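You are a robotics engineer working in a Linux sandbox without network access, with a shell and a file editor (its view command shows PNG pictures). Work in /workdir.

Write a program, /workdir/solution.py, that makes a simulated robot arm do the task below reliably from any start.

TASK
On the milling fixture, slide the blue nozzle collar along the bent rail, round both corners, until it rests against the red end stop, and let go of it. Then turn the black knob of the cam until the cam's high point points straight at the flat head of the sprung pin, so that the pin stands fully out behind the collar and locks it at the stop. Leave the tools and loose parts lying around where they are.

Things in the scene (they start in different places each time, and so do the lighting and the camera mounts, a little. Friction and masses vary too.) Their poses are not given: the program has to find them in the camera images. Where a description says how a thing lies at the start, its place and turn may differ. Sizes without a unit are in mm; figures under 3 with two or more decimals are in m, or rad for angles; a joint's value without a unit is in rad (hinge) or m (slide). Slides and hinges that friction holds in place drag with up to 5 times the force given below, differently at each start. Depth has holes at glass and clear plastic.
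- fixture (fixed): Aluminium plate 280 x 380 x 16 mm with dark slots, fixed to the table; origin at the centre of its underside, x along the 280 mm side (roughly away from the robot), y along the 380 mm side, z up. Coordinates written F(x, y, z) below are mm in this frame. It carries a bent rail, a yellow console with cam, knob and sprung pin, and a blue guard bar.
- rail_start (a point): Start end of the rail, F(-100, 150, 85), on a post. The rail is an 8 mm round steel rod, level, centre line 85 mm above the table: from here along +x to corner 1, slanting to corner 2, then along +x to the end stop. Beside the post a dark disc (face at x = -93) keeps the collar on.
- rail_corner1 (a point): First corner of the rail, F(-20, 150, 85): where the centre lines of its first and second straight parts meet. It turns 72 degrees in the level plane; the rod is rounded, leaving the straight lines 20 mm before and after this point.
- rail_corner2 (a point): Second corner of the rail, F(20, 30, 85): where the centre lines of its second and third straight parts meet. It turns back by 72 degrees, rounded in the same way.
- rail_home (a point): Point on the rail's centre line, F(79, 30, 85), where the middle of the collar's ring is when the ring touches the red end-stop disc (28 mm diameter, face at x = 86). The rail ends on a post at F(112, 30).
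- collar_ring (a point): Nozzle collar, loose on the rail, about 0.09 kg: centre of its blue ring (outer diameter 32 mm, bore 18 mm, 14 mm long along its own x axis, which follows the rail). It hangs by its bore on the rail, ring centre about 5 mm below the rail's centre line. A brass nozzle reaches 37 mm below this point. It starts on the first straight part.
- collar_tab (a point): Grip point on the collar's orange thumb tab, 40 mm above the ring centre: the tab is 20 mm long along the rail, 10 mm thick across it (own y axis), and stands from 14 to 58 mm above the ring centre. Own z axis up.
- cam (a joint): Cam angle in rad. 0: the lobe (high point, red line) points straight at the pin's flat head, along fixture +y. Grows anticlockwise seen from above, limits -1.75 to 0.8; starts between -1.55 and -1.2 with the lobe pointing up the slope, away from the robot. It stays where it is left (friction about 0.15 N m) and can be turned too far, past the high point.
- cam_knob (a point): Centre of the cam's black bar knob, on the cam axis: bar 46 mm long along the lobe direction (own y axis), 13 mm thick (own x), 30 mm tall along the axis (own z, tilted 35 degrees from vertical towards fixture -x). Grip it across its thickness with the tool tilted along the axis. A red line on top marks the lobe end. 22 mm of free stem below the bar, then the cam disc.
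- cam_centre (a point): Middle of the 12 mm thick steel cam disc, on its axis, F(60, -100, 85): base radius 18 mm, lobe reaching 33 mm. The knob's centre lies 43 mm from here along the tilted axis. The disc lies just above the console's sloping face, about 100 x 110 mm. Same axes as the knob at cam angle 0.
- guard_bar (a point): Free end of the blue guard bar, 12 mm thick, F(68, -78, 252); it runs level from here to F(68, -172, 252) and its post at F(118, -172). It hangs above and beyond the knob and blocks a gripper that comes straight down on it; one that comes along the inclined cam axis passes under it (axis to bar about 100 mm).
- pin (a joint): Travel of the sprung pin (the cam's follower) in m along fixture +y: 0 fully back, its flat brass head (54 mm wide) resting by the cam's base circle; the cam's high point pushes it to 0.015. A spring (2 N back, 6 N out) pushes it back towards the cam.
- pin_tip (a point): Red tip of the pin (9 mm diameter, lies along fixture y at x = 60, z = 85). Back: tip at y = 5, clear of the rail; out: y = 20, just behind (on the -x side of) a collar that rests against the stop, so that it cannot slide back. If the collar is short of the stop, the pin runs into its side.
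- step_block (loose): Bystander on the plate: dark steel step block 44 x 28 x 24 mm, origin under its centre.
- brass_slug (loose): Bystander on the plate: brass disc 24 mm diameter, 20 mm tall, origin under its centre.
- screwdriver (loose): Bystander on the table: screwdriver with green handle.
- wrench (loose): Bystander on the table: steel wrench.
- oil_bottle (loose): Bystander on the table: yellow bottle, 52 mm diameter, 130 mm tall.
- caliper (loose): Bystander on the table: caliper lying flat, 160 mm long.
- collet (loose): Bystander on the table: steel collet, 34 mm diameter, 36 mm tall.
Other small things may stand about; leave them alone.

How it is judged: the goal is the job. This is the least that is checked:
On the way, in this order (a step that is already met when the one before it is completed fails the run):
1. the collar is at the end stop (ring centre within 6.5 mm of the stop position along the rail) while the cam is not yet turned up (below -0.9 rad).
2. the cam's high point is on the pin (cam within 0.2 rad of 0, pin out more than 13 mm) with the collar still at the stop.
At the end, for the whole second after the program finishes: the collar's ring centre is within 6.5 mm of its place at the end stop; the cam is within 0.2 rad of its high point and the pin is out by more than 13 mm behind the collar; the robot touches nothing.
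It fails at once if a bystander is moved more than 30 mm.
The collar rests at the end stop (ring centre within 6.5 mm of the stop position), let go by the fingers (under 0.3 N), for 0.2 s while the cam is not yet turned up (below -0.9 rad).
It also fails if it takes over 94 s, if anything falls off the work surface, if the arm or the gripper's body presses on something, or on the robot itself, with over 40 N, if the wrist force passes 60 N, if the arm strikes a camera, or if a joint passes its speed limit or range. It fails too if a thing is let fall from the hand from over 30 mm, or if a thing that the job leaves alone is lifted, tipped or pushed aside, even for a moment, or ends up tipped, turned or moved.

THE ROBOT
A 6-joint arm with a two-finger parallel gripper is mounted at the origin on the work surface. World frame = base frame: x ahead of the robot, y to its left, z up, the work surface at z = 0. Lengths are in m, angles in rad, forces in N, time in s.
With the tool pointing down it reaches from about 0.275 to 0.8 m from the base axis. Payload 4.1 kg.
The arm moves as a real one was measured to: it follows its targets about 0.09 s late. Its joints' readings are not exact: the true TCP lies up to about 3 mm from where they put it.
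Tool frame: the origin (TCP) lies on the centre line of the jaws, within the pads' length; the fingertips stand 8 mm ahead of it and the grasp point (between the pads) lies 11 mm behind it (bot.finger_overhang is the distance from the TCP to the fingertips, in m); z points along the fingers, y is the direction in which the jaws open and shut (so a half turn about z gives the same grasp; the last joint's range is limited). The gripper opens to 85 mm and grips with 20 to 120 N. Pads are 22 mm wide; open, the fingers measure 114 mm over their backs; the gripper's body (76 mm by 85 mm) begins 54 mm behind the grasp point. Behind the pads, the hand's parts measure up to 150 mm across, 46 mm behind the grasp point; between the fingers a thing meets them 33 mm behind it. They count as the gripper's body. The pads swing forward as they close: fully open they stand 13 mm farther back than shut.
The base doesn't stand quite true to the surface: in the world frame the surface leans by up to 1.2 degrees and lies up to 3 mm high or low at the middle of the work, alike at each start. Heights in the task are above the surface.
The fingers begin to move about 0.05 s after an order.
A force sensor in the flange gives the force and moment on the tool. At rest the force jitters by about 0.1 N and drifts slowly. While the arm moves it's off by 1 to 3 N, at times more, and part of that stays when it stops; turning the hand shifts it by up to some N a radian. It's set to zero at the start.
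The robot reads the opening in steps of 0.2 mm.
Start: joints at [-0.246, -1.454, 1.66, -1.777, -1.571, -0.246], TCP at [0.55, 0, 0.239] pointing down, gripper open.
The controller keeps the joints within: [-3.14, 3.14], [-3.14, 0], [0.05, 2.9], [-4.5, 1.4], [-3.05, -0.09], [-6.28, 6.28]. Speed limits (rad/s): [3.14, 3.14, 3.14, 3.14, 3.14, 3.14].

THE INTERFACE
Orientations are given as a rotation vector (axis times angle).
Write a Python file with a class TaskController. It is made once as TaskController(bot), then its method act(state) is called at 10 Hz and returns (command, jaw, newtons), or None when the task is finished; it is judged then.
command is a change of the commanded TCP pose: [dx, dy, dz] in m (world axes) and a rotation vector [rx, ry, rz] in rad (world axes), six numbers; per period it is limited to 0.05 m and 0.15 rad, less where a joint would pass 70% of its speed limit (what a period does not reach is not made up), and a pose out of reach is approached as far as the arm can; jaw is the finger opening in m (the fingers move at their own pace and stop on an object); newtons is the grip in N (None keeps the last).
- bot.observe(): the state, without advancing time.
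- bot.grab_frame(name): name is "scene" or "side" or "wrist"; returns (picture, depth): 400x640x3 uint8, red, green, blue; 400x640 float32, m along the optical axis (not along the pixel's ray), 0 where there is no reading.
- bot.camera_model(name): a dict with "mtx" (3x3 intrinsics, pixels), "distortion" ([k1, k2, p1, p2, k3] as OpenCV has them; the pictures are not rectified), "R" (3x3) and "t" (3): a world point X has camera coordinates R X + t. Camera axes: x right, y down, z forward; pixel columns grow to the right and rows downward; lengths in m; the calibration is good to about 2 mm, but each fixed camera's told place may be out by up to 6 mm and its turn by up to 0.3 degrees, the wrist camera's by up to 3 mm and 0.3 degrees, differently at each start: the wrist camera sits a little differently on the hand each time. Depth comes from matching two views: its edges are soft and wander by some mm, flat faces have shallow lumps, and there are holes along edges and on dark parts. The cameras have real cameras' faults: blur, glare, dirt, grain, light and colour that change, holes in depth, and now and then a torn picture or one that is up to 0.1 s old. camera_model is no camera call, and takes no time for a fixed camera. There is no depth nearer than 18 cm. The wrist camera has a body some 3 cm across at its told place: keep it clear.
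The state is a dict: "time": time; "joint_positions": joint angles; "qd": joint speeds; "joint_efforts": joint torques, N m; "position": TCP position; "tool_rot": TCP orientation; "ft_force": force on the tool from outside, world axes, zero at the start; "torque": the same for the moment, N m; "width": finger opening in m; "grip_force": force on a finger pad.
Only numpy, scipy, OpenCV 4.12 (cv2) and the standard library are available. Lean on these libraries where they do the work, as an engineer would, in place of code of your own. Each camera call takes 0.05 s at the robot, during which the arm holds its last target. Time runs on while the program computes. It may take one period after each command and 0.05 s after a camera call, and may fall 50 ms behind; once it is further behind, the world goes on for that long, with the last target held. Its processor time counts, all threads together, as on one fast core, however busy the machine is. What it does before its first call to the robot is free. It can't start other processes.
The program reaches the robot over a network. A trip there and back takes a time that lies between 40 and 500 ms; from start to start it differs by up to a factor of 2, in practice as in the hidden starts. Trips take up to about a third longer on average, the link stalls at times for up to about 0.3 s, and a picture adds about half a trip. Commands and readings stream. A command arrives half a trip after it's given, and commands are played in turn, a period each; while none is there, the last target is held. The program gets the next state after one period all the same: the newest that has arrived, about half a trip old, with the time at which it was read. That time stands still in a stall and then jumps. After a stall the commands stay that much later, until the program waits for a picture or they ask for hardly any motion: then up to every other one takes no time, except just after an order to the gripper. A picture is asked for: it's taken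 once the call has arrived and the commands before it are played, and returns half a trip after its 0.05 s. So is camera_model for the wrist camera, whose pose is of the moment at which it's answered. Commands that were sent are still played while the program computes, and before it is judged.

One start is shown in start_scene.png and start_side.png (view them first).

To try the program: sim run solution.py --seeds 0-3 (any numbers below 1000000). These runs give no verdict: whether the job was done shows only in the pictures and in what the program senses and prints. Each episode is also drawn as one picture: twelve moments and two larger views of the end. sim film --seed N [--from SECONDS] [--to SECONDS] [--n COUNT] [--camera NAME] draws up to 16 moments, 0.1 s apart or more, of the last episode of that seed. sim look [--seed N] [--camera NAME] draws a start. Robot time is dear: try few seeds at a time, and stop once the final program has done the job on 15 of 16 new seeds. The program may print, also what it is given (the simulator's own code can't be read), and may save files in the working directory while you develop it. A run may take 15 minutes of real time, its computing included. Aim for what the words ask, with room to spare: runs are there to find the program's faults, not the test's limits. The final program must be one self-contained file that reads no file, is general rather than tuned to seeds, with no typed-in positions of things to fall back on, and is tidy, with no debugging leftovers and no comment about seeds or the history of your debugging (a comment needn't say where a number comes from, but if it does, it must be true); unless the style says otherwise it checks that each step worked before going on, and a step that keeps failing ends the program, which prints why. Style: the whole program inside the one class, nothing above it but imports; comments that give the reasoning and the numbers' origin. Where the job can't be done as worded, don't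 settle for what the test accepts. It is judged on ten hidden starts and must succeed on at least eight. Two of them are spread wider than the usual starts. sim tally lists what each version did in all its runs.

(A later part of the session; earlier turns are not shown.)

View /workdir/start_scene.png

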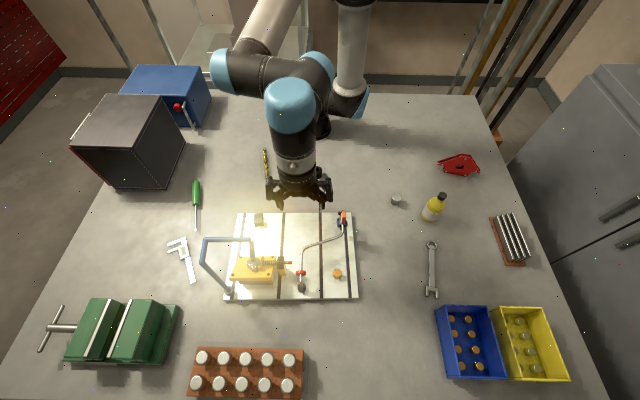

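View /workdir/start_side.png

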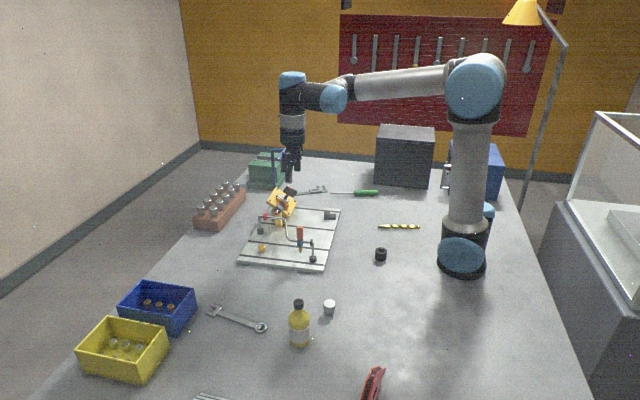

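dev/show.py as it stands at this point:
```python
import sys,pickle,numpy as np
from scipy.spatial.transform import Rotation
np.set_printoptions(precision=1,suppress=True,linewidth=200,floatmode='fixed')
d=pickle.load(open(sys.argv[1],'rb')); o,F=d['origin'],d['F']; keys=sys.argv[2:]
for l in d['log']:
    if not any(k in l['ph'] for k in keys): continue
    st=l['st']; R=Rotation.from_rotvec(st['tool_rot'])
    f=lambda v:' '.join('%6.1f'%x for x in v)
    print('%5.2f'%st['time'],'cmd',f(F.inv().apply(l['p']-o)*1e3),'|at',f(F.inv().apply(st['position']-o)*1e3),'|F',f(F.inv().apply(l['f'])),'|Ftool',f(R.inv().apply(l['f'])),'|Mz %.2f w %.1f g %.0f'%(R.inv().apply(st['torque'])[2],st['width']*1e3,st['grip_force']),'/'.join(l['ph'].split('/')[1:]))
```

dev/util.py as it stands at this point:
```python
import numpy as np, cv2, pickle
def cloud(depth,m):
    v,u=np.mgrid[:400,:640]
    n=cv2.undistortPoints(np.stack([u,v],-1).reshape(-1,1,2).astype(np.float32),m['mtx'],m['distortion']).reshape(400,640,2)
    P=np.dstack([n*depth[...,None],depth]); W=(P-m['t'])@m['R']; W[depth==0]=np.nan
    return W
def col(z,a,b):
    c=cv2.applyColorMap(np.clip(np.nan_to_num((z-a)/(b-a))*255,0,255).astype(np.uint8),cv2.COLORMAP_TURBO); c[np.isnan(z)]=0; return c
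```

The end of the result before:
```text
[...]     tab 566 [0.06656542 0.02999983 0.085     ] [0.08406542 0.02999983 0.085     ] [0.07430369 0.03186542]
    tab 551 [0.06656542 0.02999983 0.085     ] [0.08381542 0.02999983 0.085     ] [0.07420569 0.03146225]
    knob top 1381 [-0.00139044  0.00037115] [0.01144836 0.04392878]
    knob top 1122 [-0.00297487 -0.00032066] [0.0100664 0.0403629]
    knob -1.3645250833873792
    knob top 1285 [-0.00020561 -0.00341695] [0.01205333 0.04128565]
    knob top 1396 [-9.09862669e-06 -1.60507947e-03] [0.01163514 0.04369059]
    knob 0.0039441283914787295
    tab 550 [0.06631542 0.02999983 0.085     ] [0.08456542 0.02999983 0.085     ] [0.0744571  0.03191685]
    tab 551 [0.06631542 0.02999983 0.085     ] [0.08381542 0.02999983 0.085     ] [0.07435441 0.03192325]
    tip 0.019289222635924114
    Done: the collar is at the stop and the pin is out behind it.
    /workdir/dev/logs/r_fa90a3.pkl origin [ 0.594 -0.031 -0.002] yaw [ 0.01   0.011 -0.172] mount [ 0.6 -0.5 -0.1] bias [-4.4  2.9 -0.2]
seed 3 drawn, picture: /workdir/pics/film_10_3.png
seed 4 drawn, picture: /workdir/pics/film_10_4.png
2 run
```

```bash
cd /workdir; python3 dev/show.py dev/logs/r_995774.pkl slide release | awk '$3>72 && $4<40 && $4>0' | cut -c1-85,116-;  python3 dev/show.py dev/logs/r_995774.pkl grip_knob/close twist cam_up/release| cut -c1-6,32-57,84-
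```

View /workdir/pics/film_10_3.png

```text
28.59 cmd   72.1   30.0  113.0 |at   67.7   30.0  112.9 |F   -0.3   -0.1    0.1 |Ftoo03 w 9.7 g 26 slide
28.72 cmd   73.1   30.0  113.0 |at   68.9   30.0  112.9 |F   -0.3   -0.1   -0.2 |Ftoo02 w 9.7 g 26 slide
28.80 cmd   74.1   30.0  113.0 |at   69.8   30.0  112.9 |F   -0.3   -0.3    0.4 |Ftoo03 w 9.7 g 26 slide
28.92 cmd   74.3   30.0  113.0 |at   70.9   30.0  112.9 |F   -0.5   -0.6   -0.3 |Ftoo04 w 9.7 g 26 slide
29.00 cmd   74.6   30.0  113.0 |at   71.8   30.0  112.9 |F    0.0   -0.1   -0.0 |Ftoo03 w 9.7 g 26 slide
29.12 cmd   74.8   30.0  113.0 |at   72.9   30.0  112.9 |F    0.1   -0.4    0.0 |Ftoo02 w 9.7 g 26 slide
29.21 cmd   75.1   30.0  113.0 |at   73.8   30.0  112.9 |F   -0.7   -0.1    0.0 |Ftoo02 w 9.7 g 26 slide
29.32 cmd   75.3   30.0  113.0 |at   74.2   30.0  112.9 |F   -0.5    0.1    0.2 |Ftoo03 w 9.7 g 26 slide
29.41 cmd   75.6   30.0  113.0 |at   74.5   30.0  112.9 |F   -0.2   -0.4    0.5 |Ftoo03 w 9.7 g 26 slide
29.51 cmd   75.8   30.0  113.0 |at   74.7   30.0  112.9 |F   -0.3   -0.1    0.4 |Ftoo04 w 9.7 g 26 slide
29.62 cmd   76.1   30.0  113.0 |at   75.0   30.0  112.9 |F   -0.2    0.2    0.3 |Ftoo03 w 9.7 g 26 slide
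29.68 cmd   76.3   30.0  113.0 |at   75.2   30.0  112.9 |F   -0.0   -0.2    0.4 |Ftoo03 w 9.7 g 26 slide
29.81 cmd   76.6   30.0  113.0 |at   75.5   30.0  112.9 |F   -0.2   -0.4    0.3 |Ftoo03 w 9.7 g 26 slide
29.92 cmd   76.8   30.0  113.0 |at   75.7   30.0  112.9 |F   -0.0   -0.1    0.7 |Ftoo03 w 9.7 g 26 slide
30.01 cmd   77.1   30.0  113.0 |at   75.9   30.0  112.9 |F   -1.8   -0.4    0.7 |Ftoo04 w 9.7 g 26 slide
30.12 cmd   77.3   30.0  113.0 |at   76.0   30.0  112.8 |F   -3.7   -0.2    1.7 |Ftoo02 w 9.7 g 26 slide
30.21 cmd   76.0   30.0  113.0 |at   76.0   30.0  112.7 |F   -6.1   -0.4    1.9 |Ftoo04 w 9.7 g 26 slide
30.32 cmd   76.0   30.0  113.0 |at   76.1   30.0  112.6 |F   -8.4   -0.5    2.8 |Ftoo03 w 9.7 g 26 slide/hold
30.42 cmd   76.0   30.0  113.0 |at   76.2   30.0  112.5 |F  -10.4   -0.2    3.1 |Ftoo04 w 9.7 g 26 slide/hold
30.51 cmd   76.0   30.0  113.0 |at   76.2   30.0  112.5 |F   -9.9   -0.3    2.5 |Ftoo04 w 9.7 g 26 slide/hold
30.58 cmd   76.0   30.0  112.7 |at   75.9   30.0  112.5 |F   -2.6   -0.6   -0.3 |Ftoo04 w 9.7 g 25 slide/move
30.69 cmd   76.0   30.0  112.0 |at   75.9   30.0  112.8 |F   -1.2   -0.1    0.2 |Ftoo03 w 9.7 g 25 slide/move
30.78 cmd   76.0   30.0  111.3 |at   75.9   30.0  112.8 |F   -1.0   -0.2    0.3 |Ftoo03 w 9.7 g 25 slide/move
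30.88 cmd   76.0   30.0  111.0 |at   75.9   30.0  112.8 |F   -1.1   -0.1    0.0 |Ftoo04 w 9.7 g 25 slide/move
31.02 cmd   76.0   30.0  111.0 |at   75.9   30.0  112.5 |F   -1.7   -0.1    0.7 |Ftoo03 w 9.7 g 26 slide/hold
31.10 cmd   76.0   30.0  111.0 |at   75.9   30.0  112.0 |F   -3.4   -0.1    5.0 |Ftoo02 w 9.7 g 26 slide/hold
31.20 cmd   76.0   30.0  111.0 |at   76.0   30.0  111.9 |F   -7.4    0.8   13.1 |Ftoo05 w 9.7 g 27 release/hold
31.30 cmd   76.0   30.0  111.0 |at   76.0   30.0  111.8 |F   -9.4    0.8   16.2 |Ftoo03 w 9.7 g 28 release/hold
31.40 cmd   76.0   30.0  111.0 |at   76.0   30.0  111.8 |F   -9.6    1.0   16.1 |Ftoo03 w 9.7 g 28 release/hold
31.52 cmd   76.0   30.0  111.0 |at   76.1   30.0  111.7 |F   -0.1   -0.3    1.0 |Ftoo03 w 12.2 g 0 release/hold
31.62 cmd   76.0   30.0  111.0 |at   76.0   30.0  111.1 |F    0.1   -0.2    1.7 |Ftoo02 w 26.7 g 0 release/hold
40.73 |at   38.5 -100.0  115.7 |ool    0.2   -0.1    0.2 |Mz -0.03 w 40.0 g 0 grip_knob/close_on/hold
40.83 |at   39.6 -100.0  114.2 |ool   -0.2    0.1    0.1 |Mz -0.04 w 40.0 g 0 grip_knob/close_on/hold
40.92 |at   40.2 -100.0  113.3 |ool   -0.4    0.2    0.0 |Mz -0.04 w 40.0 g 0 grip_knob/close_on/hold
41.03 |at   40.5 -100.0  112.9 |ool   -0.2    0.2   -0.2 |Mz -0.04 w 32.9 g 0 grip_knob/close_on/hold
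41.10 |at   40.5 -100.0  112.8 |ool   -0.3   -0.2    0.2 |Mz -0.05 w 23.0 g 0 grip_knob/close_on/hold
41.23 |at   40.5  -99.9  112.9 |ool    1.0    1.8   -3.6 |Mz -0.34 w 12.6 g 28 grip_knob/close_on/hold
41.33 |at   40.5  -99.9  112.9 |ool    1.3    1.7   -3.5 |Mz -0.35 w 12.6 g 28 twist
41.42 |at   40.5  -99.9  112.9 |ool    1.6    1.3   -3.2 |Mz -0.34 w 12.6 g 28 twist
41.52 |at   40.5  -99.9  112.9 |ool    1.2    2.1   -3.2 |Mz -0.34 w 12.6 g 28 twist
41.62 |at   40.5  -99.9  112.9 |ool    1.2    2.1   -2.9 |Mz -0.34 w 12.6 g 28 twist
41.73 |at   40.5  -99.9  112.9 |ool    1.2    1.6   -2.9 |Mz -0.35 w 12.6 g 28 twist
41.83 |at   40.5  -99.9  112.9 |ool    1.5    1.3   -2.9 |Mz -0.34 w 12.6 g 28 twist
41.93 |at   40.5  -99.9  112.9 |ool    1.3    1.8   -2.9 |Mz -0.34 w 12.6 g 28 twist
42.03 |at   40.5  -99.9  112.9 |ool    0.9    2.1   -2.4 |Mz -0.35 w 12.6 g 28 twist
42.13 |at   40.5  -99.9  112.9 |ool    0.5    1.5   -2.4 |Mz -0.34 w 12.6 g 28 twist
42.20 |at   40.5  -99.9  112.9 |ool    0.8    1.5   -2.1 |Mz -0.34 w 12.6 g 28 twist
42.31 |at   40.4  -99.9  113.0 |ool    2.7    2.4   -7.3 |Mz -0.41 w 11.8 g 85 twist
42.41 |at   40.4  -99.9  113.0 |ool    2.2    2.2   -6.8 |Mz -0.40 w 11.8 g 85 twist
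42.49 |at   40.4  -99.9  113.0 |ool    2.5    2.2   -6.7 |Mz -0.42 w 11.8 g 85 twist
42.61 |at   40.4  -99.9  113.0 |ool    2.3    2.2   -6.7 |Mz -0.41 w 11.8 g 85 twist
42.73 |at   40.4  -99.9  113.0 |ool    2.1    2.1   -5.5 |Mz -0.41 w 11.8 g 85 twist
42.83 |at   40.4  -99.9  113.0 |ool    1.7    1.6   -5.0 |Mz -0.40 w 11.8 g 85 twist
42.91 |at   40.4  -99.9  113.0 |ool    1.7    1.4   -3.9 |Mz -0.41 w 11.8 g 85 twist
43.02 |at   40.4  -99.9  113.0 |ool    1.1    1.1   -3.2 |Mz 0.10 w 11.8 g 84 twist
43.12 |at   40.4  -99.9  113.0 |ool   -0.1    1.5   -2.7 |Mz 0.42 w 11.8 g 84 twist
43.23 |at   40.4  -99.9  113.0 |ool   -0.4    1.0   -2.6 |Mz 0.42 w 11.8 g 84 twist
43.30 |at   40.4 -100.0  113.0 |ool   -0.3    1.3   -2.2 |Mz 0.42 w 11.8 g 84 twist
43.43 |at   40.4 -100.0  113.0 |ool    0.1    0.9   -1.8 |Mz 0.42 w 11.8 g 84 twist
43.52 |at   40.4 -100.0  113.0 |ool   -0.5    0.9   -2.0 |Mz 0.42 w 11.8 g 84 twist
43.62 |at   40.4 -100.0  113.0 |ool   -0.6    0.6   -1.8 |Mz 0.41 w 11.8 g 84 twist
43.70 |at   40.4 -100.0  113.0 |ool   -0.1    0.6   -2.0 |Mz 0.43 w 11.8 g 84 twist
43.82 |at   40.4 -100.0  113.0 |ool   -0.0    0.8   -1.6 |Mz 0.43 w 11.8 g 84 twist
43.91 |at   40.4 -100.0  113.0 |ool   -0.5    0.9   -1.7 |Mz 0.49 w 11.8 g 84 twist
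43.99 |at   40.4 -100.0  113.0 |ool   -0.0    0.4   -2.3 |Mz 0.49 w 11.8 g 84 twist
44.13 |at   40.4 -100.0  113.0 |ool   -0.1    0.5   -1.7 |Mz 0.50 w 11.8 g 84 twist
44.23 |at   40.4 -100.0  113.0 |ool   -0.4    0.4   -1.7 |Mz 0.50 w 11.8 g 84 twist
44.33 |at   40.4 -100.0  113.0 |ool   -1.0    0.3   -1.7 |Mz 0.50 w 11.8 g 84 twist
44.42 |at   40.4 -100.0  113.0 |ool   -0.9    0.3   -1.6 |Mz 0.52 w 11.8 g 84 twist
44.52 |at   40.4 -100.0  113.0 |ool   -0.4    0.1   -1.6 |Mz 0.52 w 11.8 g 84 twist
44.62 |at   40.4 -100.0  113.0 |ool   -1.5    0.3   -0.9 |Mz 0.53 w 11.8 g 84 twist
44.73 |at   40.4 -100.0  113.0 |ool   -0.7   -0.6   -1.1 |Mz 0.52 w 11.8 g 84 twist
44.79 |at   40.4 -100.0  113.0 |ool   -0.9   -0.3   -1.1 |Mz 0.53 w 11.8 g 84 twist
44.92 |at   40.4 -100.0  113.0 |ool   -0.6   -0.2   -0.7 |Mz 0.54 w 11.8 g 84 twist
45.02 |at   40.4 -100.0  113.0 |ool   -1.0   -0.0   -1.4 |Mz 0.54 w 11.8 g 84 twist
45.12 |at   40.4 -100.0  113.0 |ool   -0.6   -0.4   -0.9 |Mz 0.52 w 11.8 g 84 twist
45.23 |at   40.4 -100.0  113.0 |ool   -0.6   -0.5   -0.7 |Mz 0.54 w 11.8 g 84 twist
45.31 |at   40.4 -100.0  113.0 |ool   -0.9   -0.9   -0.9 |Mz 0.54 w 11.8 g 84 twist
45.42 |at   40.4 -100.0  113.0 |ool   -1.3   -0.7   -0.8 |Mz 0.52 w 11.8 g 84 twist
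45.52 |at   40.4 -100.0  113.0 |ool   -1.1   -0.7   -0.8 |Mz 0.54 w 11.8 g 84 twist
45.62 |at   40.4 -100.0  113.0 |ool   -1.0   -0.8   -0.2 |Mz 0.53 w 11.8 g 84 twist
45.73 |at   40.4 -100.0  113.0 |ool   -0.3   -0.8   -0.5 |Mz 0.53 w 11.8 g 84 twist
45.83 |at   40.4 -100.0  113.0 |ool   -1.1   -1.3   -0.7 |Mz 0.52 w 11.8 g 84 twist
45.92 |at   40.4 -100.0  113.0 |ool   -0.6   -0.9   -0.3 |Mz 0.51 w 11.8 g 84 twist
46.02 |at   40.4 -100.0  113.0 |ool   -0.8   -1.2   -0.3 |Mz 0.51 w 11.8 g 84 twist
46.13 |at   40.4 -100.0  113.0 |ool   -0.6   -0.7   -0.6 |Mz 0.51 w 11.8 g 84 twist
46.23 |at   40.4 -100.0  113.0 |ool   -0.4   -1.4    0.0 |Mz 0.51 w 11.8 g 84 twist
46.32 |at   40.4 -100.1  113.0 |ool   -0.7   -1.0    0.3 |Mz 0.50 w 11.8 g 84 twist
46.42 |at   40.4 -100.1  113.0 |ool   -0.4   -1.2    0.3 |Mz 0.49 w 11.8 g 84 twist
46.53 |at   40.4 -100.0  113.0 |ool   -0.6   -1.6    0.4 |Mz 0.50 w 11.8 g 84 twist
46.59 |at   40.4 -100.0  113.0 |ool   -0.3   -1.4    0.7 |Mz 0.48 w 11.8 g 84 twist
46.71 |at   40.4 -100.1  113.0 |ool    0.1   -1.6    0.2 |Mz 0.48 w 11.8 g 84 twist
46.79 |at   40.4 -100.1  113.0 |ool   -0.5   -1.6   -0.2 |Mz 0.48 w 11.8 g 84 twist
46.93 |at   40.4 -100.1  113.0 |ool   -0.0   -1.8    0.1 |Mz 0.48 w 11.8 g 84 twist
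47.01 |at   40.4 -100.1  113.0 |ool   -0.4   -1.6    0.2 |Mz 0.48 w 11.8 g 84 release/hold
47.12 |at   40.4 -100.1  113.0 |ool    0.0   -1.8    0.2 |Mz 0.47 w 11.8 g 84 release/hold
47.23 |at   40.4 -100.1  113.0 |ool   -0.1   -1.9    0.3 |Mz 0.47 w 11.8 g 84 release/hold
47.33 |at   40.4 -100.0  112.9 |ool   -0.5   -0.2   -0.1 |Mz -0.02 w 16.5 g 0 release/hold
47.40 |at   40.4 -100.0  112.9 |ool   -0.5   -0.1   -0.3 |Mz -0.02 w 26.4 g 0 release/hold
```

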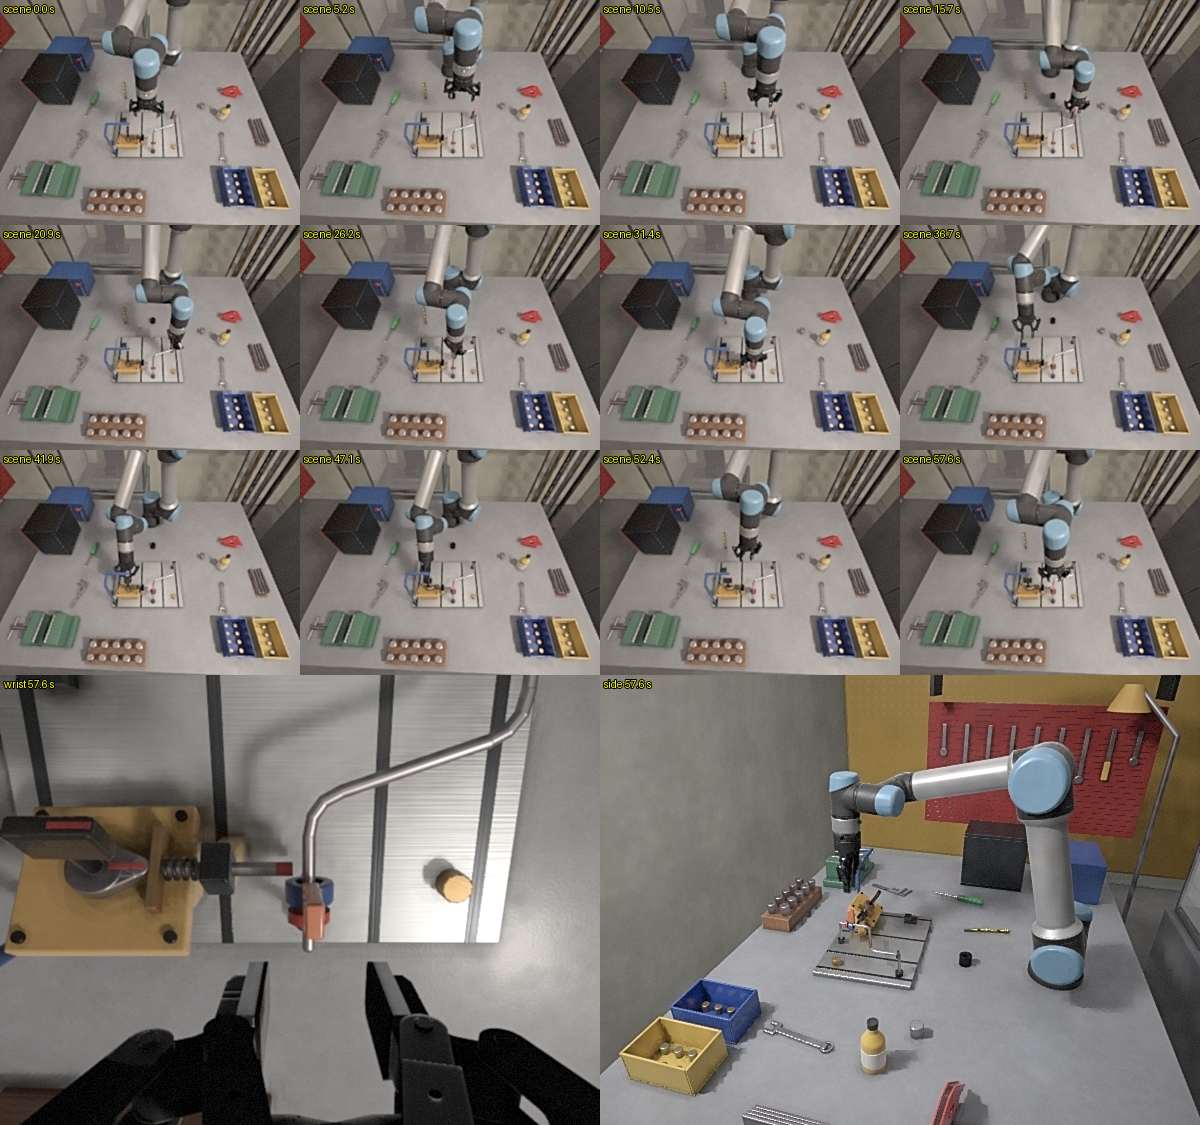

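```bash
cd /workdir/dev; cat > t6.py <<'E'
import sys; sys.path.insert(0,'..')
from util import *
from scipy.spatial.transform import Rotation
np.set_printoptions(precision=1,suppress=True)
rows=[]
for f in sys.argv[1:]:
    d=pickle.load(open(f,'rb')); o,F=d['origin'],d['F']; cam=d['cam']
    ctx=cam[-1][2]; views=[(cam[i][2],cam[i+1][2]) for i in range(len(cam)-1) if cam[i][0]=='frame'][-4:]
    side=np.zeros((480,640,3),np.uint8); top=side.copy()
    for (im,dp),m in views:
        P=(cloud(dp,m)-ctx['R'].apply(ctx['mount'])-o)@F.as_matrix()*1e3
        k=(abs(P[...,1]-30)<18)&(abs(P[...,0]-78)<35)&(P[...,2]>75)&(P[...,2]<145); Q=P[k]
        for pic,v in((side,(150-Q[:,2])*6),(top,(Q[:,1]-30)*8+240)):
            for (x,y),c in zip(np.c_[(Q[:,0]-40)*8,v].astype(int),im[k]): cv2.circle(pic,(int(x),int(y)),1,[int(min(255,a*1.5)) for a in c[::-1]],-1)
    for pic in(side,top):
        for x in(66,69,83,86): cv2.line(pic,((x-40)*8,0),((x-40)*8,479),(0,120,0))
    for z in(85,99,138): cv2.line(side,(0,(150-z)*6),(639,(150-z)*6),(0,120,0))
    rows.append(np.hstack([side,top,cv2.resize(im[150:290,260:400,::-1],(480,480),interpolation=cv2.INTER_CUBIC)]))
cv2.imwrite('o.png',np.vstack(rows))
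E
python3 t6.py logs/r_995774.pkl logs/r_fa90a3.pkl; cd ..; python3 dev/show.py dev/logs/r_fa90a3.pkl slide release | awk '$3>75 && $4<40 && $4>0' | cut -c1-85,116-
```

View /workdir/dev/o.png

```text
29.38 cmd   75.1   30.0  113.0 |at   72.4   30.0  112.9 |F   -0.8    0.5    0.3 |Ftoo00 w 9.7 g 26 slide
29.49 cmd   75.3   30.0  113.0 |at   73.5   30.0  112.9 |F   -0.9    0.9   -0.2 |Ftoo02 w 9.7 g 26 slide
29.57 cmd   75.6   30.0  113.0 |at   74.2   30.0  112.9 |F   -0.8   -0.1   -0.0 |Ftoo02 w 9.7 g 26 slide
29.68 cmd   75.8   30.0  113.0 |at   74.5   30.0  112.9 |F   -1.0    0.3   -0.1 |Ftoo01 w 9.7 g 26 slide
29.80 cmd   76.1   30.0  113.0 |at   74.8   30.0  112.9 |F   -0.6    0.6   -0.3 |Ftoo02 w 9.7 g 26 slide
29.88 cmd   76.3   30.0  113.0 |at   75.0   30.0  112.9 |F   -0.7    0.3    0.1 |Ftoo00 w 9.7 g 26 slide
29.98 cmd   76.6   30.0  113.0 |at   75.2   30.0  112.8 |F   -2.9    0.2    0.1 |Ftoo01 w 9.7 g 26 slide
30.10 cmd   75.3   30.0  113.0 |at   75.3   30.0  112.7 |F   -5.1    0.6    1.0 |Ftoo02 w 9.7 g 26 slide
30.20 cmd   75.3   30.0  113.0 |at   75.4   30.0  112.7 |F   -7.3    0.1    1.3 |Ftoo02 w 9.7 g 26 slide/hold
30.29 cmd   75.3   30.0  113.0 |at   75.5   30.1  112.6 |F   -9.2    0.4    1.9 |Ftoo0 w 9.7 g 26 slide/hold
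30.39 cmd   75.3   30.0  113.0 |at   75.5   30.1  112.5 |F  -11.6    0.3    2.4 |Ftoo02 w 9.7 g 26 slide/hold
30.48 cmd   75.3   30.0  112.7 |at   75.4   30.1  112.5 |F   -6.3    0.7   -0.8 |Ftoo02 w 9.7 g 26 slide/move
30.57 cmd   75.3   30.0  112.0 |at   75.2   30.0  112.7 |F   -1.7    0.8   -0.1 |Ftoo02 w 9.7 g 26 slide/move
30.70 cmd   75.3   30.0  111.3 |at   75.2   30.0  112.8 |F   -1.5    0.9   -0.2 |Ftoo02 w 9.7 g 26 slide/move
30.78 cmd   75.3   30.0  111.0 |at   75.2   30.0  112.8 |F   -1.7    1.0    0.0 |Ftoo02 w 9.7 g 26 slide/move
30.87 cmd   75.3   30.0  111.0 |at   75.2   30.0  112.8 |F   -1.4    0.7    0.4 |Ftoo01 w 9.7 g 26 slide/hold
30.98 cmd   75.3   30.0  111.0 |at   75.2   30.0  112.4 |F   -1.7    0.8   -0.1 |Ftoo01 w 9.7 g 26 slide/hold
31.10 cmd   75.3   30.0  111.0 |at   75.2   30.0  111.7 |F   -3.7    0.6    5.4 |Ftoo01 w 9.7 g 27 release/hold
31.18 cmd   75.3   30.0  111.0 |at   75.2   30.0  111.7 |F   -6.1    0.4    8.7 |Ftoo01 w 9.7 g 27 release/hold
31.29 cmd   75.3   30.0  111.0 |at   75.3   30.0  111.6 |F   -7.1    0.5   10.1 |Ftoo01 w 9.7 g 27 release/hold
31.38 cmd   75.3   30.0  111.0 |at   75.3   30.0  111.6 |F   -7.0    0.5    9.4 |Ftoo02 w 9.7 g 27 release/hold
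31.48 cmd   75.3   30.0  111.0 |at   75.3   30.0  111.3 |F   -0.6    0.4    0.9 |Ftoo01 w 15.6 g 0 release/hold
31.58 cmd   75.3   30.0  111.0 |at   75.3   30.0  111.0 |F   -0.9    0.0    1.3 |Ftoo00 w 30.5 g 0 release/hold
```

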